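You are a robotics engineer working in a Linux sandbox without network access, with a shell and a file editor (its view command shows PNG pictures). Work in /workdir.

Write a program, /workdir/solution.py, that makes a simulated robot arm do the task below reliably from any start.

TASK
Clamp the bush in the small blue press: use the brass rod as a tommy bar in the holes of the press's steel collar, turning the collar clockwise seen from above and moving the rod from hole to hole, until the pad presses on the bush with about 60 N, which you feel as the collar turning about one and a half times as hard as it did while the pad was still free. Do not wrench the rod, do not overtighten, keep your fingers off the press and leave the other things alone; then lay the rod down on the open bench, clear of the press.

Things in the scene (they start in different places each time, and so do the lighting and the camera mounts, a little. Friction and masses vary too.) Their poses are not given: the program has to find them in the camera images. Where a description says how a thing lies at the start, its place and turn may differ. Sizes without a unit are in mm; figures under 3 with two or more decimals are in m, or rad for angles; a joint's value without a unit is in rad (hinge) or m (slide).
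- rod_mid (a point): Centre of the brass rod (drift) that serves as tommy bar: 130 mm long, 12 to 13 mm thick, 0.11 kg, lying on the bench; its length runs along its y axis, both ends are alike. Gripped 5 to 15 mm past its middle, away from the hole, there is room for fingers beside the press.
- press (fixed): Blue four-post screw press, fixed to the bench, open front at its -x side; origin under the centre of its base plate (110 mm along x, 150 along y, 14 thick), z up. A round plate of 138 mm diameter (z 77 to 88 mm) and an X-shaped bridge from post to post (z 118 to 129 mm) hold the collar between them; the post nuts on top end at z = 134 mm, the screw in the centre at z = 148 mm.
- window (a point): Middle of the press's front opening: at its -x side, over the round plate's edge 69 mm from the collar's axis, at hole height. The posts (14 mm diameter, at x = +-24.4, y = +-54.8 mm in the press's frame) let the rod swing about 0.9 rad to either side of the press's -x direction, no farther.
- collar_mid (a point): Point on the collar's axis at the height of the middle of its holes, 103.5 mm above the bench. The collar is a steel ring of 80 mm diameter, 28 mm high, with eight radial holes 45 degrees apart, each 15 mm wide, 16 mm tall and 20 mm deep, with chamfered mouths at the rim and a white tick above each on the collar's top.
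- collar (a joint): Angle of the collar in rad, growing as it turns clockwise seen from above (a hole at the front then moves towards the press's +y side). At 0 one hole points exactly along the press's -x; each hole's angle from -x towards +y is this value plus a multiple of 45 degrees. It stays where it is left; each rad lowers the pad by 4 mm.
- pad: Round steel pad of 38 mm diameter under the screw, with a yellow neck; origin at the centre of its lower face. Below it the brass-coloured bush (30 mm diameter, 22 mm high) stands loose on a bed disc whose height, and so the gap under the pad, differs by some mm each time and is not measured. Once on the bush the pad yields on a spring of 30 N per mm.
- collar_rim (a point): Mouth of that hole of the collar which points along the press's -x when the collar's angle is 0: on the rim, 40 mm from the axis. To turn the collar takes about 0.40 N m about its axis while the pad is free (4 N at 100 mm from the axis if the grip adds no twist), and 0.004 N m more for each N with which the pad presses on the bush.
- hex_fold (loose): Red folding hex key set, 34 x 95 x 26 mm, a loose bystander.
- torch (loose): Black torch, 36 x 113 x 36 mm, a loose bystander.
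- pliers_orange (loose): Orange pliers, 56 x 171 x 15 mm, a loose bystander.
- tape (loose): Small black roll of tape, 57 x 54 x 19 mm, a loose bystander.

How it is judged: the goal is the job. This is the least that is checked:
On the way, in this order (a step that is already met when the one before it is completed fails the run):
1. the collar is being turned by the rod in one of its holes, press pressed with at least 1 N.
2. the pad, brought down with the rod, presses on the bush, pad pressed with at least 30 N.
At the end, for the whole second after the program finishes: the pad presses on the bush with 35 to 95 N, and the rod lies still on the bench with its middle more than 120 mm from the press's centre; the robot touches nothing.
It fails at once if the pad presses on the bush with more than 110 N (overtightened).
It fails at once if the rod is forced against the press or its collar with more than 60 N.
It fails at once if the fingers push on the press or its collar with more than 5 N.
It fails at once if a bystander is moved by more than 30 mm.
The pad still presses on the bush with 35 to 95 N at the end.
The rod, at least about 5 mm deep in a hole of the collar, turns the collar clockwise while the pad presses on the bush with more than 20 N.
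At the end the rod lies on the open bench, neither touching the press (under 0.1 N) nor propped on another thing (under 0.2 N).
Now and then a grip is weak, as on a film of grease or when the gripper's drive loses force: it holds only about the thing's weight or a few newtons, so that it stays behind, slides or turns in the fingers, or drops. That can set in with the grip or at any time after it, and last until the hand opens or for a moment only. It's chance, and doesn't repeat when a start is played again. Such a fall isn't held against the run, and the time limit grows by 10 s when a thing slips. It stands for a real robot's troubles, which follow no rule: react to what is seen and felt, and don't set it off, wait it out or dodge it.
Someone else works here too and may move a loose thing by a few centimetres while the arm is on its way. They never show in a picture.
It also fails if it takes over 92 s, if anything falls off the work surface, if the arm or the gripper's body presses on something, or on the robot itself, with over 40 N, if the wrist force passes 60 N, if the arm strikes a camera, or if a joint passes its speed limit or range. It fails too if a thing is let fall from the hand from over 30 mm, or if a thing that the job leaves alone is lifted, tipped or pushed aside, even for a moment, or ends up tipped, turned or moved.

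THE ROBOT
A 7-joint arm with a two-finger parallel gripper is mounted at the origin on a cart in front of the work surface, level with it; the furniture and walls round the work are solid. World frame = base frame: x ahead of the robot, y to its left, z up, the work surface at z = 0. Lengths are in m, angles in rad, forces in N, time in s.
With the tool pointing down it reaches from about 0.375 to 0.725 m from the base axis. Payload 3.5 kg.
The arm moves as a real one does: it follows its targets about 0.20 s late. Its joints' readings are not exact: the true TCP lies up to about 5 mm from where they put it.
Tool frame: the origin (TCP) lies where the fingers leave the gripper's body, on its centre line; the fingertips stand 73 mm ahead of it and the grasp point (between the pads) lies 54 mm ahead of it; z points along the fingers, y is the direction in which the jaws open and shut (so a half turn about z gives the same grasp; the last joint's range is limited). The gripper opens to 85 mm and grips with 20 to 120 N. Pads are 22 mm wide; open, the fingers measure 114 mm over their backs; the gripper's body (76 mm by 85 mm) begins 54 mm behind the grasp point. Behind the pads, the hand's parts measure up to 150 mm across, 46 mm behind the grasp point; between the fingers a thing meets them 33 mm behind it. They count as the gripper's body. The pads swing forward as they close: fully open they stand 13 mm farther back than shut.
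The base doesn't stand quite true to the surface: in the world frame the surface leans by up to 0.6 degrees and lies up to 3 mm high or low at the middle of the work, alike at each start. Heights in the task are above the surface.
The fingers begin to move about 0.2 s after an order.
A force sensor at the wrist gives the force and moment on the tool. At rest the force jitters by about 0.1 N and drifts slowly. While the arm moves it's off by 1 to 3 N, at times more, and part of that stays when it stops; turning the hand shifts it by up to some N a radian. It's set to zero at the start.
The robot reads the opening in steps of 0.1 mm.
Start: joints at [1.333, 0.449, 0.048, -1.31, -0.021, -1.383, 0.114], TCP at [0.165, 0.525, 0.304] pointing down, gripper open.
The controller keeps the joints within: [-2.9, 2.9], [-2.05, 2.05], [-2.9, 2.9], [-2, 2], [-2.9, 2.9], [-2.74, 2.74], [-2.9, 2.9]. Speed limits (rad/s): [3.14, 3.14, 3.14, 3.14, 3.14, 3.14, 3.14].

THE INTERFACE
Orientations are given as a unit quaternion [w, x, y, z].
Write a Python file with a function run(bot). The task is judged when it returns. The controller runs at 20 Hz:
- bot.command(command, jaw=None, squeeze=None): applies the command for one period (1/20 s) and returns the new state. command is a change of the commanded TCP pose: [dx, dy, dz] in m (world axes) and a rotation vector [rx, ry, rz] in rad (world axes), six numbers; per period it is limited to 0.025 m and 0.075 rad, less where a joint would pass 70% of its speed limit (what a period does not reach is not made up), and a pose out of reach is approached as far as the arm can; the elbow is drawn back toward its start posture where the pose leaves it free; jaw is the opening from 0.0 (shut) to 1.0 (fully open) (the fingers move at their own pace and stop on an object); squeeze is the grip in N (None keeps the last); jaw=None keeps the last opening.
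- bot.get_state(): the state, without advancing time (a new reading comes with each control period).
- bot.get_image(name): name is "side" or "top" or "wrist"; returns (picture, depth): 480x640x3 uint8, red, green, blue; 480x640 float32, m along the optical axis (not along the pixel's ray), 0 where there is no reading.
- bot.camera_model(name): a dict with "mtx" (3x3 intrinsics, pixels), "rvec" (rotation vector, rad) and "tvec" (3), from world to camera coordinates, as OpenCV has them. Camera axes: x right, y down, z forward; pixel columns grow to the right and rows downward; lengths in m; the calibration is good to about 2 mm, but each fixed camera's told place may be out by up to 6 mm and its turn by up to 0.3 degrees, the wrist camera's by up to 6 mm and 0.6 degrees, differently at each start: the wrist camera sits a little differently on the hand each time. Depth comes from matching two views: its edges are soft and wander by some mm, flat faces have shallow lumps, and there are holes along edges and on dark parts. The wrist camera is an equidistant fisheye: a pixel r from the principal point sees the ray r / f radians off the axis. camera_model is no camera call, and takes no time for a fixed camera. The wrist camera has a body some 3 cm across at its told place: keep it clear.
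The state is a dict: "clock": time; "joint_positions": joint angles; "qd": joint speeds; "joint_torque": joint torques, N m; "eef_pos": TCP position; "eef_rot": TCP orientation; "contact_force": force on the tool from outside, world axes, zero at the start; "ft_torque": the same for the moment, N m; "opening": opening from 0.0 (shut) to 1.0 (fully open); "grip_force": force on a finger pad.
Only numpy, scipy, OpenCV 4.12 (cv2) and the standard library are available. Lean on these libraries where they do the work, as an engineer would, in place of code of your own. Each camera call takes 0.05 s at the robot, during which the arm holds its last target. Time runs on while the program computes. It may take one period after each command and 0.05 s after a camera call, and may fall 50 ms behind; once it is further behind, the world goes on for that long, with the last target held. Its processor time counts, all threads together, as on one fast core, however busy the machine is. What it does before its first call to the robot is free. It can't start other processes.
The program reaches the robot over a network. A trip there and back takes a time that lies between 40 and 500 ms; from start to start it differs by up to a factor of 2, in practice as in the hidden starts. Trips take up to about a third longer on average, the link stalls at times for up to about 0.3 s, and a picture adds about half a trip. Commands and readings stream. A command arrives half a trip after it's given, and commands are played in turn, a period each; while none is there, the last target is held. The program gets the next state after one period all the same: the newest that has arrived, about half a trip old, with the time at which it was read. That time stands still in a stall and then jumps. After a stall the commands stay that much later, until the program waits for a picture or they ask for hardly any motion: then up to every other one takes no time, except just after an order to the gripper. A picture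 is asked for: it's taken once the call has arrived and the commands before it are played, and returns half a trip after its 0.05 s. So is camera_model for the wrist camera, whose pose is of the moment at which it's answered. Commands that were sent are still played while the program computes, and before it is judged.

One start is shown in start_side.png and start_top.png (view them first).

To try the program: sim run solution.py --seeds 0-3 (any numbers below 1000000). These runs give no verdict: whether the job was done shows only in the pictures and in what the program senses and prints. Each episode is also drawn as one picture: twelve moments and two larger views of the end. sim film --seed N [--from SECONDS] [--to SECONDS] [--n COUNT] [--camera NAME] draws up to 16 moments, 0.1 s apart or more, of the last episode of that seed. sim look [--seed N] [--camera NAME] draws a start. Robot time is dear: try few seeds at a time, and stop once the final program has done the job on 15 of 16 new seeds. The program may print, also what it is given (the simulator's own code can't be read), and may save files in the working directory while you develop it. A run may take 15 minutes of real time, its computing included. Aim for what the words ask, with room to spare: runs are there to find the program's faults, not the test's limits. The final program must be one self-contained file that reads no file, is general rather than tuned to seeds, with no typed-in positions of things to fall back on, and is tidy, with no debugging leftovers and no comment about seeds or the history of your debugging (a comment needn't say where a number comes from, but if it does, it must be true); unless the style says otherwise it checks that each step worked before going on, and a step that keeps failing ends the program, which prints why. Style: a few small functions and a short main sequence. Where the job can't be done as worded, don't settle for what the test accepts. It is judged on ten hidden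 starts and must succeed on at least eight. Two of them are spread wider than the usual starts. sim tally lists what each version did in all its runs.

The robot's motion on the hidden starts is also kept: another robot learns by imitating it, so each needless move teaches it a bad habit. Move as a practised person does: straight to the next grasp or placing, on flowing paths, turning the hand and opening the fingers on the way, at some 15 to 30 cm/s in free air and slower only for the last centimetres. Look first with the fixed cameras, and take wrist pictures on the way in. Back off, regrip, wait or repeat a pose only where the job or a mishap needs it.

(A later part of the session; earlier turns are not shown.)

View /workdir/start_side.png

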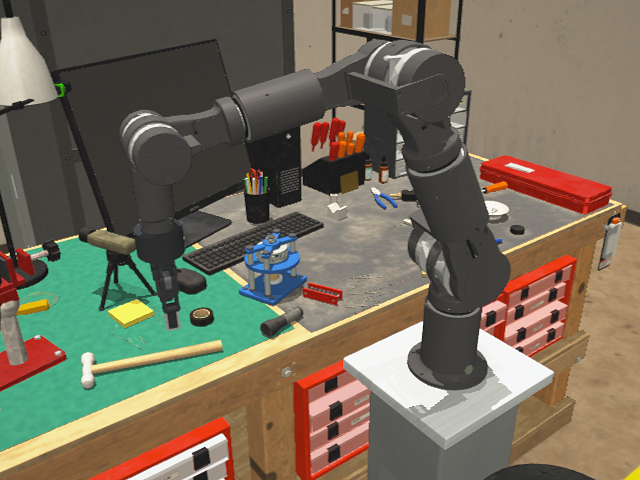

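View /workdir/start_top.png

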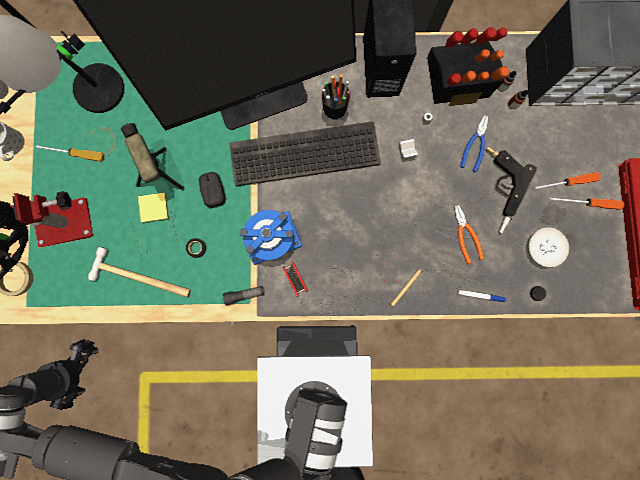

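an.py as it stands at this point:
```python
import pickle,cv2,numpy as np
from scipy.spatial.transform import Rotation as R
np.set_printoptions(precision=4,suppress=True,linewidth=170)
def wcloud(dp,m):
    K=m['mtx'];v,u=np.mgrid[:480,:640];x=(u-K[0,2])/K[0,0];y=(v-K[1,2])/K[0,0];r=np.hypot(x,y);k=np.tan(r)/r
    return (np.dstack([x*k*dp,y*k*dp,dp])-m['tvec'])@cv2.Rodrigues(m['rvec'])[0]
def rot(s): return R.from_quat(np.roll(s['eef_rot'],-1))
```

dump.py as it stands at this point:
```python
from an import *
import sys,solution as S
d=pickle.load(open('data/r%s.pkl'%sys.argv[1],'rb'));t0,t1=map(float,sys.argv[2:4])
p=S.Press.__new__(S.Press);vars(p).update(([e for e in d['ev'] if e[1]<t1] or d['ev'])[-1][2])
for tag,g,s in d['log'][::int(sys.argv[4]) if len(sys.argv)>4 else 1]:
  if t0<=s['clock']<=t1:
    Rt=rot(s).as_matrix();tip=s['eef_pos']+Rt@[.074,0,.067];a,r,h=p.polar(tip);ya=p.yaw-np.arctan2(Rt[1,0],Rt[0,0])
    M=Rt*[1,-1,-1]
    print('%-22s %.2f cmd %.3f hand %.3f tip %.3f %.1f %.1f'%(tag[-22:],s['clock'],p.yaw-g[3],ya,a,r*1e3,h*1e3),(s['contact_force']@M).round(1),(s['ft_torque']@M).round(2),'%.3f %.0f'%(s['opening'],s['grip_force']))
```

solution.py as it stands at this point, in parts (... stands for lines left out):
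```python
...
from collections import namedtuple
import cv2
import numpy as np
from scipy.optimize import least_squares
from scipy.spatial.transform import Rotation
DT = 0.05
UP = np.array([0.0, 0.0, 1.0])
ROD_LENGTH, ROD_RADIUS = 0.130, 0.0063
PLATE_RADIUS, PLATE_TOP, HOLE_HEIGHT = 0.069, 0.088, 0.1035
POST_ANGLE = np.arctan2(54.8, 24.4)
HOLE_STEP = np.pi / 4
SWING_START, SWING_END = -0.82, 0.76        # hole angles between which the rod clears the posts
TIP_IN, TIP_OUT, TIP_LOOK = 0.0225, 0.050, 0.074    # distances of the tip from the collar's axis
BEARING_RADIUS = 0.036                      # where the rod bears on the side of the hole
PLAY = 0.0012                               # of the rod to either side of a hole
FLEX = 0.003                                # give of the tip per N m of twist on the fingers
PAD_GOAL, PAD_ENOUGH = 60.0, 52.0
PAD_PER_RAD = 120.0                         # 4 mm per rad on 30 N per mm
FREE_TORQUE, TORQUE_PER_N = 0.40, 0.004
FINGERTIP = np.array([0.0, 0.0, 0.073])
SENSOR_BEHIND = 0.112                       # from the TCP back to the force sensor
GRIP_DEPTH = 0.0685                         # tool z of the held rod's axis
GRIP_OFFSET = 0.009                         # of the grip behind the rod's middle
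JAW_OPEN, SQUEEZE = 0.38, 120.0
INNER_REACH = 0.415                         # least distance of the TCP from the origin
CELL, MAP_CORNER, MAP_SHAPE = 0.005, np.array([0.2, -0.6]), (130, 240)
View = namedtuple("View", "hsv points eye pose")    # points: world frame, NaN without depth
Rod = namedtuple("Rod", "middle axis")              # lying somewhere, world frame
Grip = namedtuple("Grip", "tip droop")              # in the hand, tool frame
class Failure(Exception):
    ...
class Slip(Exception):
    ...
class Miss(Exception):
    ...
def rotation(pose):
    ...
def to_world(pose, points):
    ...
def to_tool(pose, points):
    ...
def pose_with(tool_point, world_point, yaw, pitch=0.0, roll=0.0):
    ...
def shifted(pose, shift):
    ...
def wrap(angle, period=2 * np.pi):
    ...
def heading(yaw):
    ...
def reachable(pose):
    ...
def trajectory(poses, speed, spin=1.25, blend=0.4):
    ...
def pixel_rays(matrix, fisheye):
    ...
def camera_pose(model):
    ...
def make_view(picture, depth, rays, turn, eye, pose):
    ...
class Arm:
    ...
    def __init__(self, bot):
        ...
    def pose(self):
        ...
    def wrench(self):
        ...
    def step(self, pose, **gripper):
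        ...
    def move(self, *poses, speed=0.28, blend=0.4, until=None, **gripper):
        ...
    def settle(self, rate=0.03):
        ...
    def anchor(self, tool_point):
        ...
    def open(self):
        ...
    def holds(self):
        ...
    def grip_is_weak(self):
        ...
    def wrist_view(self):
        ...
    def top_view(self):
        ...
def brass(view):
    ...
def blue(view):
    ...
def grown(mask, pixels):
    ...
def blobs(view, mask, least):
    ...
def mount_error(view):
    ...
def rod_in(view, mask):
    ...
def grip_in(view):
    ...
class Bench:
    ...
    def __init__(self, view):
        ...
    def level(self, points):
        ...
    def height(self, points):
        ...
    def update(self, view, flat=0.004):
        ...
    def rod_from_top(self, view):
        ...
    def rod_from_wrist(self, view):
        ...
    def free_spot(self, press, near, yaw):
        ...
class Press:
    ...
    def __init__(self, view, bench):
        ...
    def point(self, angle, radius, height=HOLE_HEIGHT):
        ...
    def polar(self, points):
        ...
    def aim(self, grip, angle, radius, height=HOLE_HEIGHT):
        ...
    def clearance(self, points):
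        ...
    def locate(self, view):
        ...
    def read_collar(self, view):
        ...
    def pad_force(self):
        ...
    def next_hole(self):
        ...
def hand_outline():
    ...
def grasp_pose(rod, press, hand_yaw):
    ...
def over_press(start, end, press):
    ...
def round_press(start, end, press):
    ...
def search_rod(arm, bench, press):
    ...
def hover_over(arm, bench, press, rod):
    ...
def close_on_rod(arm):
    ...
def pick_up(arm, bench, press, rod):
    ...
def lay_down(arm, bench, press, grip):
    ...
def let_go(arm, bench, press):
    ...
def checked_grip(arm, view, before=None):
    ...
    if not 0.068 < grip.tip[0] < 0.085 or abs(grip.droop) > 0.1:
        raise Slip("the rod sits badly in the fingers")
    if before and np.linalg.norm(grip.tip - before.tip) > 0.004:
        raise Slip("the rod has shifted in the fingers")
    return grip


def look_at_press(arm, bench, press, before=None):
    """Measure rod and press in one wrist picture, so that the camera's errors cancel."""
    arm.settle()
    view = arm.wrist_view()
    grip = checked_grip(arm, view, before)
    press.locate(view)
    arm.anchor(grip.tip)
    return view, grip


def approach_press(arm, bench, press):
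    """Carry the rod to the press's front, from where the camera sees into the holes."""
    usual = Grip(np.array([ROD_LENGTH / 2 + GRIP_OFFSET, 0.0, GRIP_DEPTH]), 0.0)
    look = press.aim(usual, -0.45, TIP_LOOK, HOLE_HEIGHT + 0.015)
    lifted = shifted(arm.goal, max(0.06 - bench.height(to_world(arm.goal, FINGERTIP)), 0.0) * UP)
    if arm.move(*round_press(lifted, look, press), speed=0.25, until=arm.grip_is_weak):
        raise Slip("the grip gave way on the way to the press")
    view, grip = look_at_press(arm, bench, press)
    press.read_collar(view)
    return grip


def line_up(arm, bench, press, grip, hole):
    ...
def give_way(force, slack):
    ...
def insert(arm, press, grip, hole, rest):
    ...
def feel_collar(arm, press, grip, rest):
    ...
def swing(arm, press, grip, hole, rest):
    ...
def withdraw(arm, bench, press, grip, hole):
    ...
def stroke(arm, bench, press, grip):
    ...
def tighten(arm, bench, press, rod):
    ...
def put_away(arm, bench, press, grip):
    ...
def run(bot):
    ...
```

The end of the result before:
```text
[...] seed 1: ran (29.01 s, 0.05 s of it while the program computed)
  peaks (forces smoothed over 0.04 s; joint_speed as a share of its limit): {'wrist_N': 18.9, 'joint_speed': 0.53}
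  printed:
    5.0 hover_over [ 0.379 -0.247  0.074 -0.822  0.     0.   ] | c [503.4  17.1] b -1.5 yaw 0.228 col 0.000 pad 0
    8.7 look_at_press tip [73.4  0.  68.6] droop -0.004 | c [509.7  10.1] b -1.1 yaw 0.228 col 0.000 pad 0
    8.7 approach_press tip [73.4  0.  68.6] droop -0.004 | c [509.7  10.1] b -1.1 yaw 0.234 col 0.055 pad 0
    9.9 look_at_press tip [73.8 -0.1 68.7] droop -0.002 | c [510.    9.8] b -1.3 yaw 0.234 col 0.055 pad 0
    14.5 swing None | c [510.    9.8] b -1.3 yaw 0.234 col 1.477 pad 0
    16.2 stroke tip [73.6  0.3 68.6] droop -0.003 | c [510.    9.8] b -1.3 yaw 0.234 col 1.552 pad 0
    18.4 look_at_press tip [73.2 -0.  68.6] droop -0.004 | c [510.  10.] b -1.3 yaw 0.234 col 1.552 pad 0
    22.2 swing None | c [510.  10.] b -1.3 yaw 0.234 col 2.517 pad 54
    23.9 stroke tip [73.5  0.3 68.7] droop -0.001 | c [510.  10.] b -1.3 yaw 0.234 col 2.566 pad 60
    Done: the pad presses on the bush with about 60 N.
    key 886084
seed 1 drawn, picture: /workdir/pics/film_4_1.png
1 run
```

```bash
cd /workdir; python3 dump.py 886084 5.8 6.8 2; python3 dump.py 886084 10.6 29 2
```

```bash
cd /workdir; cat > plot.py <<'E'
from an import *
import sys,solution as S
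o=[]
for k in sys.argv[1:]:
  d=pickle.load(open('data/r%s.pkl'%k,'rb'));p=d['ev'][-1][2];a=np.full((260,800,3),255,'u1')
  for t in np.arange(.2,.9,.1):cv2.line(a,(0,int(320-t*350)),(800,int(320-t*350)),(220,)*3);cv2.putText(a,'%.1f'%t,(0,int(320-t*350)),0,.35,(0,0,0))
  for t in np.arange(0,6,.5):cv2.line(a,(int(80+t*140),0),(int(80+t*140),260),(220,)*3)
  for x,t in p['felt']:cv2.circle(a,(int(80+x*140),int(320-t*350)),2,(200,0,0),-1)
  P=S.Press.__new__(S.Press);vars(P).update(p)
  for x,c in((p['collar'],(0,0,255)),(p['collar']-P.pad_force()/120,(0,160,0))):cv2.line(a,(int(80+x*140),0),(int(80+x*140),260),c)
  cv2.putText(a,k,(40,20),0,.5,(0,0,0));cv2.rectangle(a,(0,0),(799,259),(0,0,0));o.append(a)
if len(o)%2:o.append(o[0]*0)
cv2.imwrite('a.png',np.vstack([np.hstack(o[i:i+2]) for i in range(0,len(o),2)]))
E
python3 plot.py 886084
cat > rp.py <<'E'
from an import *
import sys,solution as S
def load(k):
  d=pickle.load(open('data/r%s.pkl'%k,'rb'))
  class B:
    i=0
    def get_state(s):return d['pics'][s.i][3]
    def camera_model(s,n):return d['models'][n]
    def get_image(s,n):return d['pics'][s.i][1:3]
  bot=B();return d,bot,S.Arm(bot)
if __name__=='__main__':
 for k in sys.argv[1:]:
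  d,bot,a=load(k)
  for e in d['ev']:
    if e[0]=='look_at_press':
      bot.i=int(np.argmin([abs(q[3]['clock']-e[1]) for q in d['pics']]));p=S.Press.__new__(S.Press);vars(p).update(e[2]);c=p.collar-p.yaw
      try:p.read_collar(a.wrist_view());print(k,round(e[1],1),'seen-believed %.3f'%(p.collar-p.yaw-c))
      except Exception as x:print(k,e[1],x)
E
python3 rp.py 886084; python3 -c "
from rp import *
d,b,a=load('886084');cv2.imwrite('b.png',np.vstack([cv2.resize(d['pics'][i][1][20:170,160:460,::-1],None,fx=3,fy=3,interpolation=2) for i in (4,5,6)]))"
```

View /workdir/a.png

View /workdir/b.png

View /workdir/pics/film_4_1.png

```text
tighten/pick_up/move   5.83 cmd 1.050 hand 1.051 tip -1.114 327.7 17.3 [-0.7 -0.   0. ] [-0. -0. -0.] 0.380 0
n/pick_up/close_on_rod 5.93 cmd 1.050 hand 1.050 tip -1.114 327.3 12.9 [-1.1 -0.  -0.3] [-0.01 -0.   -0.  ] 0.380 0
n/pick_up/close_on_rod 6.03 cmd 1.050 hand 1.050 tip -1.115 326.9 10.4 [-0.6 -0.6  0.5] [-0.   -0.   -0.01] 0.380 0
n/pick_up/close_on_rod 6.13 cmd 1.050 hand 1.050 tip -1.115 326.5 9.3 [-0.9  0.3 -0.1] [-0.01  0.   -0.01] 0.380 0
n/pick_up/close_on_rod 6.22 cmd 1.050 hand 1.050 tip -1.115 326.5 8.8 [-1.3 -0.   0.1] [-0.02  0.   -0.01] 0.239 0
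n/pick_up/close_on_rod 6.33 cmd 1.050 hand 1.050 tip -1.115 326.6 8.8 [-1.2  0.6 24.5] [ 0.24  0.   -0.08] 0.109 121
f/approach_press/move  6.43 cmd 1.050 hand 1.045 tip -1.116 326.2 8.8 [-1.3 -0.1 19.3] [ 0.04  0.03 -0.13] 0.109 120
f/approach_press/move  6.53 cmd 1.050 hand 1.047 tip -1.115 326.3 8.9 [-1.  -1.2 11.1] [-0.16 -0.02 -0.01] 0.109 119
f/approach_press/move  6.63 cmd 1.046 hand 1.049 tip -1.114 327.2 10.1 [ 0.1 -1.3 -1.4] [-0.12 -0.05  0.  ] 0.108 118
f/approach_press/move  6.73 cmd 1.014 hand 1.048 tip -1.108 325.4 17.4 [-0.2 -1.4 -1.3] [ 0.    0.03 -0.01] 0.108 118
f/stroke/insert        10.69 cmd -0.730 hand -0.733 tip -0.721 40.4 105.1 [-0.5 -0.1 -1.2] [-0.01  0.01  0.  ] 0.108 118
f/stroke/insert        10.79 cmd -0.730 hand -0.734 tip -0.711 37.7 105.1 [ 0.4  0.3 -0.9] [ 0.01 -0.   -0.  ] 0.108 118
f/stroke/insert        10.89 cmd -0.730 hand -0.733 tip -0.715 35.9 105.1 [ 0.4  0.  -1.2] [-0.01  0.02  0.  ] 0.108 118
f/stroke/insert        10.99 cmd -0.730 hand -0.732 tip -0.723 34.3 105.1 [ 0.  -0.3 -1. ] [-0.    0.03  0.  ] 0.108 118
f/stroke/insert        11.08 cmd -0.730 hand -0.731 tip -0.733 32.6 105.1 [-0.3  0.6 -0.4] [-0.01  0.03  0.01] 0.108 118
f/stroke/insert        11.19 cmd -0.730 hand -0.729 tip -0.746 30.2 105.1 [ 0.   0.4 -0.6] [-0.01  0.02  0.  ] 0.108 118
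f/stroke/insert        11.29 cmd -0.730 hand -0.728 tip -0.758 27.7 105.1 [-0.1 -0.  -1.1] [-0.    0.03 -0.01] 0.108 118
stroke/f/swing         11.39 cmd -0.719 hand -0.729 tip -0.751 24.9 105.1 [ 0.3 -0.5 -1.5] [-0.01  0.    0.01] 0.108 118
stroke/f/swing         11.49 cmd -0.692 hand -0.728 tip -0.723 22.8 105.0 [-0.  -0.5 -1.3] [-0.01  0.01 -0.  ] 0.108 118
stroke/f/swing         11.58 cmd -0.651 hand -0.718 tip -0.682 21.8 104.8 [-2.3 -1.5 -0.6] [-0.32  0.5  -0.09] 0.108 118
stroke/f/swing         11.69 cmd -0.597 hand -0.694 tip -0.669 21.9 104.7 [-0.3 -5.8 -2.7] [-1.24  0.02 -0.38] 0.108 118
stroke/f/swing         11.79 cmd -0.542 hand -0.658 tip -0.664 22.4 105.4 [  1.7 -10.9  -2.6] [-2.07 -0.12 -0.63] 0.108 119
stroke/f/swing         11.88 cmd -0.487 hand -0.614 tip -0.654 23.5 106.0 [  1.  -10.4  -0.4] [-2.14 -0.19 -0.67] 0.108 119
stroke/f/swing         11.99 cmd -0.432 hand -0.558 tip -0.583 23.5 106.0 [  0.4 -11.9  -1.6] [-2.02 -0.09 -0.63] 0.108 119
stroke/f/swing         12.09 cmd -0.377 hand -0.505 tip -0.529 23.4 106.0 [  1.3 -11.2  -2.4] [-2.01 -0.06 -0.63] 0.108 119
stroke/f/swing         12.19 cmd -0.322 hand -0.451 tip -0.477 23.4 105.9 [-0.2 -9.6 -0.2] [-2.04 -0.   -0.63] 0.108 119
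stroke/f/swing         12.29 cmd -0.267 hand -0.396 tip -0.427 23.5 105.9 [ -0.2 -10.9  -0.4] [-2.04  0.06 -0.63] 0.108 119
stroke/f/swing         12.38 cmd -0.212 hand -0.345 tip -0.381 23.5 105.8 [ -0.6 -10.9  -1.2] [-2.03  0.12 -0.61] 0.108 119
stroke/f/swing         12.49 cmd -0.157 hand -0.285 tip -0.327 23.5 105.8 [ -2.1 -10.    0.6] [-2.02  0.19 -0.62] 0.108 119
stroke/f/swing         12.59 cmd -0.102 hand -0.230 tip -0.276 23.5 105.7 [-0.5 -9.9 -0.1] [-1.97  0.23 -0.6 ] 0.108 119
stroke/f/swing         12.69 cmd -0.047 hand -0.175 tip -0.223 23.4 105.6 [ -2.3 -10.1   0.5] [-2.    0.27 -0.62] 0.108 119
stroke/f/swing         12.79 cmd 0.008 hand -0.120 tip -0.169 23.3 105.5 [ -2.6 -11.    0.1] [-1.96  0.29 -0.59] 0.108 119
stroke/f/swing         12.89 cmd 0.063 hand -0.065 tip -0.116 23.2 105.4 [ -1.2 -10.8  -0.5] [-1.99  0.31 -0.6 ] 0.108 119
stroke/f/swing         12.99 cmd 0.118 hand -0.010 tip -0.061 23.1 105.3 [ -1.6 -11.8  -0.3] [-1.99  0.33 -0.61] 0.108 119
stroke/f/swing         13.09 cmd 0.173 hand 0.046 tip -0.006 22.9 105.5 [-1.5 -8.9 -1.7] [-1.98  0.32 -0.59] 0.108 119
stroke/f/swing         13.19 cmd 0.228 hand 0.101 tip 0.054 23.0 105.8 [ -1.3 -10.   -2.5] [-2.03  0.22 -0.61] 0.108 118
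stroke/f/swing         13.29 cmd 0.283 hand 0.156 tip 0.108 23.0 106.0 [ 0.4 -9.8 -2.6] [-2.01  0.06 -0.63] 0.108 118
stroke/f/swing         13.39 cmd 0.338 hand 0.211 tip 0.155 23.1 105.7 [-0.3 -9.9 -1.9] [-2.04 -0.08 -0.61] 0.108 119
stroke/f/swing         13.49 cmd 0.393 hand 0.266 tip 0.203 23.1 105.7 [ -0.4 -11.1  -1.1] [-2.05 -0.21 -0.63] 0.108 119
stroke/f/swing         13.59 cmd 0.448 hand 0.321 tip 0.249 23.3 105.6 [  0.4 -11.8  -1.4] [-2.03 -0.23 -0.63] 0.108 119
stroke/f/swing         13.68 cmd 0.503 hand 0.371 tip 0.294 23.3 105.5 [  0.6 -11.2  -0.7] [-2.01 -0.11 -0.62] 0.108 119
stroke/f/swing         13.79 cmd 0.558 hand 0.431 tip 0.347 23.3 105.3 [ -0.6 -10.8   0.3] [-1.99  0.04 -0.6 ] 0.108 119
stroke/f/swing         13.89 cmd 0.613 hand 0.486 tip 0.398 23.3 105.2 [ -1.5 -11.6  -0. ] [-1.96  0.16 -0.6 ] 0.108 119
stroke/f/swing         13.98 cmd 0.668 hand 0.536 tip 0.445 23.2 105.0 [ -2.4 -10.1   1. ] [-1.93  0.23 -0.59] 0.108 119
stroke/f/swing         14.08 cmd 0.723 hand 0.591 tip 0.498 23.1 104.9 [ -1.6 -10.2   0.1] [-1.92  0.31 -0.57] 0.108 119
stroke/f/swing         14.18 cmd 0.777 hand 0.646 tip 0.551 23.0 104.8 [ -0.7 -10.    0.9] [-1.93  0.35 -0.58] 0.108 119
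stroke/f/swing         14.28 cmd 0.822 hand 0.701 tip 0.606 22.8 104.7 [ -3.4 -10.7   0. ] [-1.93  0.38 -0.6 ] 0.108 119
stroke/f/swing         14.38 cmd 0.858 hand 0.754 tip 0.661 22.6 104.6 [ -2.9 -10.6  -0.1] [-1.9   0.37 -0.58] 0.108 119
stroke/f/swing         14.48 cmd 0.881 hand 0.801 tip 0.712 22.4 104.5 [-4.  -9.9 -1.5] [-1.94  0.4  -0.6 ] 0.108 119
f/stroke/settle        14.59 cmd 0.888 hand 0.842 tip 0.757 22.4 104.5 [-3.7 -9.8 -0.8] [-1.93  0.47 -0.6 ] 0.108 119
f/stroke/settle        14.69 cmd 0.888 hand 0.869 tip 0.792 22.4 104.5 [ -2.9 -10.5  -0.3] [-1.93  0.42 -0.59] 0.108 119
f/stroke/settle        14.79 cmd 0.888 hand 0.883 tip 0.816 22.4 104.5 [ -2.4 -10.5  -0.3] [-1.87  0.37 -0.57] 0.108 119
stroke/withdraw/move   14.89 cmd 0.886 hand 0.890 tip 0.815 22.4 104.6 [ -2.4 -10.1  -0.8] [-1.92  0.31 -0.6 ] 0.108 119
stroke/withdraw/move   14.99 cmd 0.868 hand 0.893 tip 0.814 22.4 104.5 [ -2.9 -10.4  -0.2] [-1.91  0.33 -0.58] 0.108 119
stroke/withdraw/move   15.08 cmd 0.842 hand 0.891 tip 0.830 22.4 104.2 [ -3.4 -11.1   0.9] [-1.95  0.44 -0.61] 0.108 119
stroke/withdraw/move   15.19 cmd 0.815 hand 0.873 tip 0.845 22.4 104.2 [-0.9 -9.2 -1.2] [-1.69 -0.03 -0.54] 0.108 119
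stroke/withdraw/move   15.29 cmd 0.788 hand 0.850 tip 0.849 22.4 104.2 [-0.8 -6.1 -1.3] [-1.14 -0.12 -0.36] 0.108 119
stroke/withdraw/move   15.39 cmd 0.769 hand 0.828 tip 0.848 23.3 104.0 [-1.4 -2.8 -0.2] [-0.62 -0.04 -0.27] 0.108 119
stroke/withdraw/move   15.49 cmd 0.767 hand 0.801 tip 0.844 23.5 104.4 [-0.2 -1.1 -1. ] [-0.17 -0.05 -0.06] 0.108 118
stroke/withdraw/move   15.53 cmd 0.767 hand 0.792 tip 0.839 24.2 104.5 [-1.   0.1 -1.2] [-0.03  0.   -0.01] 0.108 119
stroke/withdraw/move   15.68 cmd 0.767 hand 0.772 tip 0.800 28.9 105.1 [-1.4  0.3 -1.9] [ 0.    0.03 -0.01] 0.108 119
stroke/withdraw/move   15.79 cmd 0.767 hand 0.768 tip 0.785 35.2 105.0 [-0.6  0.2 -1.6] [-0.01 -0.01 -0.01] 0.108 119
stroke/withdraw/move   15.88 cmd 0.767 hand 0.765 tip 0.795 41.9 104.9 [-0.9 -0.  -1.1] [ 0.02  0.02 -0.  ] 0.108 119
stroke/withdraw/settle 15.99 cmd 0.767 hand 0.765 tip 0.783 49.8 105.0 [-0.6 -0.6 -1.1] [-0.    0.02 -0.01] 0.108 119
stroke/withdraw/settle 16.09 cmd 0.767 hand 0.763 tip 0.784 56.3 105.1 [-1.  -1.2 -1.5] [-0.    0.02 -0.01] 0.108 119
stroke/line_up/move    16.31 cmd 0.763 hand 0.763 tip 0.781 61.5 105.1 [-1.   0.4 -1. ] [-0.    0.03  0.  ] 0.108 119
stroke/line_up/move    16.40 cmd 0.718 hand 0.764 tip 0.773 61.7 105.0 [-0.6 -0.  -1.1] [-0.    0.02 -0.01] 0.108 119
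stroke/line_up/move    16.51 cmd 0.610 hand 0.749 tip 0.767 61.8 105.1 [-1.2 -0.2 -1.7] [0.05 0.02 0.  ] 0.108 119
stroke/line_up/move    16.60 cmd 0.485 hand 0.709 tip 0.721 61.3 105.2 [-1.   0.6 -1.6] [0.03 0.02 0.  ] 0.108 119
stroke/line_up/move    16.71 cmd 0.360 hand 0.622 tip 0.643 60.8 105.2 [-1.2  0.8 -1.5] [ 0.05  0.02 -0.01] 0.108 119
stroke/line_up/move    16.81 cmd 0.235 hand 0.518 tip 0.543 60.2 106.1 [-1.4  0.9 -1.6] [ 0.01  0.04 -0.01] 0.108 119
stroke/line_up/move    16.91 cmd 0.110 hand 0.403 tip 0.430 59.2 108.1 [ 0.4 -0.1 -1.2] [-0.    0.04 -0.01] 0.108 119
stroke/line_up/move    17.01 cmd -0.015 hand 0.281 tip 0.311 58.3 109.7 [-0.  -0.1 -0.2] [ 0.    0.02 -0.  ] 0.108 119
stroke/line_up/move    17.11 cmd -0.140 hand 0.161 tip 0.162 58.9 109.2 [-0.6  0.5 -1.4] [-0.01  0.03  0.01] 0.108 119
stroke/line_up/move    17.20 cmd -0.265 hand 0.048 tip 0.043 60.3 108.0 [-0.8  1.  -2.6] [-0.01  0.03  0.01] 0.108 119
stroke/line_up/move    17.31 cmd -0.390 hand -0.087 tip -0.078 62.0 106.2 [ 0.1 -0.5 -2.8] [-0.    0.05  0.01] 0.108 119
stroke/line_up/move    17.41 cmd -0.515 hand -0.212 tip -0.200 61.1 105.9 [-1.4 -0.5 -1.9] [-0.02  0.02  0.01] 0.108 119
stroke/line_up/move    17.51 cmd -0.640 hand -0.337 tip -0.320 61.1 105.7 [-0.1 -0.2 -2.1] [0.02 0.03 0.01] 0.108 119
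stroke/line_up/move    17.60 cmd -0.749 hand -0.450 tip -0.435 61.2 105.7 [-0.8  1.1 -0.6] [0.   0.02 0.01] 0.108 119
stroke/line_up/move    17.71 cmd -0.799 hand -0.580 tip -0.574 61.9 105.7 [ 2.1  0.4 -1.8] [-0.02  0.03  0.01] 0.108 119
stroke/line_up/move    17.81 cmd -0.804 hand -0.682 tip -0.697 61.7 105.8 [ 0.2 -1.2 -1.3] [-0.11  0.    0.  ] 0.108 119
f/look_at_press/settle 17.90 cmd -0.804 hand -0.742 tip -0.754 62.7 105.7 [ 0.9 -0.5 -0.9] [-0.04  0.02  0.  ] 0.108 119
f/look_at_press/settle 18.00 cmd -0.804 hand -0.776 tip -0.783 63.3 105.7 [-0.1  0.  -0.8] [-0.01  0.04 -0.  ] 0.108 119
f/look_at_press/settle 18.11 cmd -0.804 hand -0.793 tip -0.793 62.7 105.6 [ 0.5 -0.4 -1. ] [-0.01  0.02 -0.  ] 0.108 119
f/look_at_press/settle 18.20 cmd -0.804 hand -0.799 tip -0.796 62.1 105.4 [ 0.1 -0.4 -0.7] [-0.01  0.   -0.  ] 0.108 119
f/stroke/insert        18.43 cmd -0.804 hand -0.805 tip -0.797 61.3 105.1 [-0.3  0.1 -1. ] [-0.01  0.01 -0.01] 0.108 119
f/stroke/insert        18.52 cmd -0.804 hand -0.805 tip -0.797 61.2 105.0 [-0.2  0.3 -0.6] [0.   0.02 0.  ] 0.108 119
f/stroke/insert        18.63 cmd -0.804 hand -0.804 tip -0.801 60.7 105.0 [-0.2 -0.  -1. ] [-0.01  0.04 -0.  ] 0.108 119
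f/stroke/insert        18.73 cmd -0.804 hand -0.803 tip -0.805 58.2 105.0 [-1.  -0.3 -0.9] [-0.    0.03 -0.  ] 0.108 119
f/stroke/insert        18.83 cmd -0.804 hand -0.804 tip -0.807 53.9 105.0 [-0.   0.5 -0.6] [-0.    0.02  0.  ] 0.108 119
f/stroke/insert        18.93 cmd -0.804 hand -0.804 tip -0.807 49.2 105.0 [-0.3 -0.4 -0.5] [ 0.    0.02 -0.  ] 0.108 119
f/stroke/insert        19.03 cmd -0.804 hand -0.805 tip -0.805 44.8 105.0 [-0.3  0.4 -0.9] [-0.    0.02 -0.01] 0.108 119
f/stroke/insert        19.12 cmd -0.804 hand -0.807 tip -0.797 41.3 105.0 [-0.8 -0.  -1.7] [-0.01  0.01 -0.01] 0.108 119
f/stroke/insert        19.23 cmd -0.804 hand -0.809 tip -0.784 37.9 105.0 [ 0.3 -0.6 -1.1] [ 0.01 -0.02 -0.01] 0.108 119
f/stroke/insert        19.33 cmd -0.804 hand -0.808 tip -0.790 36.4 105.0 [-0.2 -0.1 -1. ] [-0.01  0.03  0.01] 0.108 119
f/stroke/insert        19.43 cmd -0.804 hand -0.807 tip -0.791 34.9 104.9 [-0.1  0.1 -1.1] [0.01 0.03 0.02] 0.108 119
f/stroke/insert        19.53 cmd -0.804 hand -0.806 tip -0.790 33.1 104.9 [-0.5 -0.3 -1.3] [0.02 0.03 0.01] 0.108 119
f/stroke/insert        19.63 cmd -0.804 hand -0.805 tip -0.789 30.9 104.9 [-0.3  0.3 -1.1] [0.03 0.03 0.01] 0.108 119
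f/stroke/insert        19.73 cmd -0.804 hand -0.804 tip -0.787 28.3 104.9 [-0.5  0.3 -1.1] [0.04 0.04 0.01] 0.108 119
stroke/f/swing         19.83 cmd -0.800 hand -0.805 tip -0.788 25.3 104.9 [-0.1  0.2 -1.2] [0.1  0.05 0.03] 0.108 119
stroke/f/swing         19.93 cmd -0.782 hand -0.805 tip -0.777 22.6 104.9 [-0.2  0.1 -1.1] [-0.01  0.01  0.01] 0.108 119
stroke/f/swing         20.02 cmd -0.748 hand -0.799 tip -0.773 21.8 104.9 [-1.3 -0.4 -1.2] [-0.04  0.3   0.01] 0.108 119
stroke/f/swing         20.12 cmd -0.699 hand -0.783 tip -0.791 21.8 104.3 [-0.2  0.1 -1. ] [-0.08  0.31  0.  ] 0.108 119
stroke/f/swing         20.23 cmd -0.644 hand -0.749 tip -0.711 21.8 104.5 [-0.5 -3.1 -1.7] [-0.67  0.35 -0.19] 0.108 119
stroke/f/swing         20.33 cmd -0.589 hand -0.710 tip -0.711 22.0 105.2 [ 0.7 -7.6 -2.6] [-1.43 -0.05 -0.43] 0.108 119
stroke/f/swing         20.43 cmd -0.534 hand -0.659 tip -0.711 22.3 105.8 [  2.  -11.2  -4.1] [-2.09 -0.05 -0.64] 0.108 119
stroke/f/swing         20.52 cmd -0.479 hand -0.610 tip -0.676 22.5 106.0 [  1.8 -10.6  -2.2] [-2.04 -0.14 -0.63] 0.108 119
stroke/f/swing         20.62 cmd -0.424 hand -0.555 tip -0.631 22.7 106.1 [ -0.2 -11.2  -2.4] [-2.   -0.2  -0.62] 0.108 119
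stroke/f/swing         20.73 cmd -0.369 hand -0.500 tip -0.589 22.9 106.2 [  0.6 -11.   -1.7] [-1.97 -0.12 -0.59] 0.108 119
stroke/f/swing         20.82 cmd -0.314 hand -0.445 tip -0.535 22.8 106.2 [ -0.3 -10.4  -1.2] [-1.96 -0.02 -0.59] 0.108 119
stroke/f/swing         20.93 cmd -0.259 hand -0.385 tip -0.478 22.8 106.1 [ -0.8 -10.9  -1.5] [-1.95  0.1  -0.58] 0.108 119
stroke/f/swing         21.03 cmd -0.204 hand -0.330 tip -0.425 22.8 106.1 [ -1.2 -10.1  -1.2] [-1.92  0.21 -0.56] 0.108 119
stroke/f/swing         21.13 cmd -0.149 hand -0.275 tip -0.372 22.8 106.0 [-2.  -9.2 -1.2] [-1.91  0.33 -0.55] 0.108 119
stroke/f/swing         21.23 cmd -0.094 hand -0.220 tip -0.318 22.8 105.9 [-3.7 -9.6 -1. ] [-1.88  0.4  -0.53] 0.108 119
stroke/f/swing         21.33 cmd -0.039 hand -0.165 tip -0.261 22.6 105.8 [-2.2 -9.9 -0.8] [-1.9   0.41 -0.54] 0.108 119
stroke/f/swing         21.43 cmd 0.016 hand -0.114 tip -0.208 22.3 105.7 [ -2.3 -10.4  -0.6] [-1.87  0.41 -0.54] 0.108 119
stroke/f/swing         21.53 cmd 0.071 hand -0.054 tip -0.146 22.1 105.7 [-3.3 -9.8 -0.2] [-1.94  0.45 -0.54] 0.108 119
stroke/f/swing         21.63 cmd 0.126 hand 0.001 tip -0.090 22.1 105.8 [ -2.5 -11.5  -1.6] [-2.08  0.49 -0.58] 0.108 119
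stroke/f/swing         21.73 cmd 0.181 hand 0.056 tip -0.032 22.1 106.2 [ -1.9 -12.7  -1.6] [-2.22  0.42 -0.6 ] 0.108 119
stroke/f/swing         21.83 cmd 0.234 hand 0.112 tip 0.025 22.1 106.5 [ -0.8 -12.2  -3. ] [-2.32  0.31 -0.62] 0.108 119
stroke/f/swing         21.93 cmd 0.278 hand 0.167 tip 0.077 22.2 106.1 [ -0.  -12.2  -2.7] [-2.34  0.08 -0.63] 0.108 119
stroke/f/swing         22.03 cmd 0.312 hand 0.219 tip 0.128 22.2 106.0 [  0.1 -12.5  -2.1] [-2.41 -0.05 -0.64] 0.108 119
stroke/f/swing         22.12 cmd 0.337 hand 0.261 tip 0.171 22.3 105.9 [ -0.  -13.   -2.1] [-2.49  0.04 -0.67] 0.108 119
stroke/f/swing         22.23 cmd 0.352 hand 0.301 tip 0.213 22.3 105.8 [ -0.3 -13.6  -0.5] [-2.57  0.12 -0.67] 0.108 119
f/stroke/settle        22.33 cmd 0.352 hand 0.330 tip 0.244 22.3 105.7 [ -1.5 -14.    0.4] [-2.64  0.16 -0.71] 0.108 119
f/stroke/settle        22.43 cmd 0.352 hand 0.347 tip 0.264 22.3 105.7 [ -1.4 -14.6  -0.2] [-2.7   0.19 -0.72] 0.108 119
stroke/withdraw/move   22.52 cmd 0.350 hand 0.356 tip 0.272 22.3 105.7 [ -1.8 -14.8   0.6] [-2.7   0.18 -0.71] 0.108 119
stroke/withdraw/move   22.63 cmd 0.333 hand 0.360 tip 0.276 22.3 105.7 [ -2.  -14.5   0.5] [-2.71  0.18 -0.73] 0.108 119
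stroke/withdraw/move   22.73 cmd 0.308 hand 0.357 tip 0.281 22.3 105.6 [ -2.  -15.2   0.2] [-2.81  0.21 -0.79] 0.108 119
stroke/withdraw/move   22.83 cmd 0.283 hand 0.343 tip 0.269 22.1 105.5 [-4.7 -9.9  0.7] [-1.9   0.74 -0.57] 0.108 119
stroke/withdraw/move   22.93 cmd 0.258 hand 0.322 tip 0.264 22.0 105.1 [-5.6 -6.3  1.3] [-1.33  0.92 -0.39] 0.108 119
stroke/withdraw/move   23.02 cmd 0.233 hand 0.300 tip 0.269 22.0 104.8 [-3.7 -5.5 -0. ] [-1.13  0.53 -0.34] 0.108 119
stroke/withdraw/move   23.12 cmd 0.214 hand 0.273 tip 0.278 22.0 104.5 [-3.5 -4.1 -1.1] [-0.76  0.46 -0.21] 0.108 119
stroke/withdraw/move   23.23 cmd 0.210 hand 0.248 tip 0.274 22.1 104.5 [-0.3 -0.9 -1. ] [-0.18  0.08 -0.05] 0.108 119
stroke/withdraw/move   23.33 cmd 0.210 hand 0.226 tip 0.265 22.5 105.1 [-0.1  0.5 -0.4] [-0.02 -0.09 -0.  ] 0.108 119
stroke/withdraw/move   23.43 cmd 0.210 hand 0.215 tip 0.251 28.2 104.9 [-0.1  1.  -1.1] [-0.   -0.01  0.  ] 0.108 119
stroke/withdraw/move   23.53 cmd 0.210 hand 0.211 tip 0.223 35.3 105.0 [-0.2 -0.  -1.5] [0.01 0.01 0.  ] 0.108 119
stroke/withdraw/move   23.62 cmd 0.210 hand 0.211 tip 0.210 42.4 105.1 [-0.5 -0.7 -0.9] [-0.01  0.    0.01] 0.108 119
stroke/withdraw/move   23.73 cmd 0.210 hand 0.209 tip 0.201 50.0 105.2 [-1.7 -0.3 -1.6] [-0.01  0.03 -0.  ] 0.108 119
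stroke/withdraw/settle 23.83 cmd 0.210 hand 0.208 tip 0.207 56.7 105.0 [-0.2 -0.4 -1. ] [-0.01  0.01 -0.  ] 0.108 119
put_away/lay_down/move 24.05 cmd 0.210 hand 0.206 tip 0.229 60.8 104.9 [-0.6  0.4 -1.3] [0.01 0.02 0.  ] 0.108 119
put_away/lay_down/move 24.16 cmd 0.210 hand 0.207 tip 0.224 61.1 105.5 [-0.9  0.3 -1.1] [ 0.01  0.01 -0.  ] 0.108 119
put_away/lay_down/move 24.25 cmd 0.210 hand 0.212 tip 0.199 61.3 109.6 [ 1.6  0.2 -0.5] [ 0.02 -0.13  0.02] 0.108 119
put_away/lay_down/move 24.36 cmd 0.210 hand 0.212 tip 0.194 67.3 120.7 [-0.2 -0.5 -2.1] [ 0.02 -0.    0.01] 0.108 119
put_away/lay_down/move 24.46 cmd 0.210 hand 0.208 tip 0.192 74.0 134.0 [ 0.1 -0.4 -0.1] [-0.    0.03 -0.01] 0.108 119
put_away/lay_down/move 24.55 cmd 0.210 hand 0.204 tip 0.118 80.0 142.8 [-0.4  0.8 -1.1] [ 0.06  0.03 -0.01] 0.108 119
put_away/lay_down/move 24.65 cmd 0.210 hand 0.204 tip -0.039 85.6 146.1 [-0.7  2.2 -2.1] [0.03 0.01 0.01] 0.108 119
put_away/lay_down/move 24.76 cmd 0.210 hand 0.204 tip -0.233 91.2 142.8 [ 1.1  1.3 -2.2] [-0.    0.01  0.01] 0.108 119
put_away/lay_down/move 24.86 cmd 0.210 hand 0.204 tip -0.399 96.6 133.5 [ 0.1  0.1 -0.2] [-0.01  0.02 -0.  ] 0.108 119
put_away/lay_down/move 24.96 cmd 0.210 hand 0.207 tip -0.548 103.3 120.6 [-0.2 -0.6 -2.2] [-0.02  0.02  0.  ] 0.108 119
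put_away/lay_down/move 25.05 cmd 0.210 hand 0.209 tip -0.667 109.9 107.0 [-1.2  0.3 -0.8] [-0.01  0.03  0.  ] 0.108 119
put_away/lay_down/move 25.16 cmd 0.210 hand 0.209 tip -0.798 117.3 92.2 [ 0.2  0.6 -1.2] [0.   0.02 0.01] 0.108 119
put_away/lay_down/move 25.26 cmd 0.210 hand 0.209 tip -0.920 125.1 81.4 [ 0.  -0.  -0.9] [-0.01  0.    0.  ] 0.108 119
put_away/lay_down/move 25.36 cmd 0.210 hand 0.214 tip -1.024 133.8 71.3 [ 0.1  0.  -1.4] [-0.06 -0.02  0.01] 0.108 119
put_away/lay_down/move 25.46 cmd 0.210 hand 0.214 tip -1.070 138.3 58.9 [-0.4 -0.5 -1.1] [-0.04 -0.01  0.  ] 0.108 119
put_away/lay_down/move 25.56 cmd 0.210 hand 0.213 tip -1.099 140.1 46.0 [-0.2 -0.  -1.8] [-0.    0.02  0.  ] 0.108 119
put_away/lay_down/move 25.66 cmd 0.210 hand 0.211 tip -1.111 140.3 34.1 [-0.2 -0.  -1.6] [-0.    0.01  0.  ] 0.108 119
put_away/lay_down/move 25.76 cmd 0.210 hand 0.210 tip -1.110 140.1 25.1 [-0.6  0.2 -1.9] [-0.01  0.03 -0.01] 0.108 119
put_away/lay_down/move 25.85 cmd 0.210 hand 0.210 tip -1.110 139.9 19.6 [ 0.3  0.5 -1. ] [-0.    0.02  0.01] 0.108 119
put_away/lay_down/move 25.96 cmd 0.210 hand 0.209 tip -1.109 139.7 15.0 [ 0.  -0.  -0.7] [-0.01  0.01 -0.01] 0.108 119
put_away/lay_down/open 26.05 cmd 0.210 hand 0.209 tip -1.108 139.6 12.3 [ 0.4 -0.2 -0.9] [ 0.    0.01 -0.  ] 0.108 119
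put_away/lay_down/open 26.15 cmd 0.210 hand 0.209 tip -1.108 139.6 10.6 [-0.7 -0.  -1.5] [ 0.    0.02 -0.  ] 0.108 119
put_away/lay_down/open 26.26 cmd 0.210 hand 0.209 tip -1.108 139.5 9.7 [-0.2  0.4 -1.3] [-0.02  0.01  0.01] 0.108 119
put_away/lay_down/open 26.36 cmd 0.210 hand 0.209 tip -1.108 139.6 9.5 [-0.2  0.4 -0.3] [-0.01  0.01  0.  ] 0.264 0
run/put_away/move      26.45 cmd 0.210 hand 0.209 tip -1.108 139.5 9.4 [-0.6  0.1 -0.1] [ 0.    0.01 -0.  ] 0.379 0
run/put_away/move      26.56 cmd 0.210 hand 0.209 tip -1.108 139.5 9.3 [-0.5  0.1 -0.2] [-0.    0.02  0.  ] 0.380 0
run/put_away/move      26.65 cmd 0.210 hand 0.209 tip -1.107 139.5 9.3 [ 0.1 -0.4  0.1] [-0.04 -0.04 -0.01] 0.380 0
run/put_away/move      26.76 cmd 0.210 hand 0.210 tip -1.089 139.2 13.7 [-0.7  0.1 -0.7] [-0.01  0.02  0.01] 0.380 0
run/put_away/move      26.80 cmd 0.210 hand 0.210 tip -1.087 139.3 18.6 [-1.7 -0.5 -0.3] [-0.01  0.02 -0.01] 0.380 0
run/put_away/move      26.95 cmd 0.210 hand 0.210 tip -1.101 139.1 45.2 [-0.7  1.2  2. ] [-0.02  0.02 -0.  ] 0.380 0
run/put_away/move      27.06 cmd 0.210 hand 0.207 tip -1.103 137.9 59.3 [-0.8  1.4  0.1] [-0.01 -0.    0.  ] 0.380 0
away/search_rod/settle 27.15 cmd 0.210 hand 0.206 tip -1.104 137.6 70.1 [-0.2 -0.7  0.3] [-0.01  0.01 -0.  ] 0.380 0
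away/search_rod/settle 27.25 cmd 0.210 hand 0.207 tip -1.107 138.4 79.8 [-0.6  0.3  0.8] [-0.    0.01  0.01] 0.380 0
away/search_rod/settle 27.36 cmd 0.210 hand 0.208 tip -1.107 138.9 85.3 [-0.7  0.1  0.1] [-0.    0.01 -0.01] 0.380 0
away/search_rod/settle 27.46 cmd 0.210 hand 0.209 tip -1.106 139.2 87.4 [-0.8  0.2 -0.4] [-0.    0.02 -0.  ] 0.380 0
```

```text
886084 8.7 seen-believed 0.050
886084 9.8917 the collar's side is not in the wrist picture
886084 18.3833 the collar's side is not in the wrist picture
```

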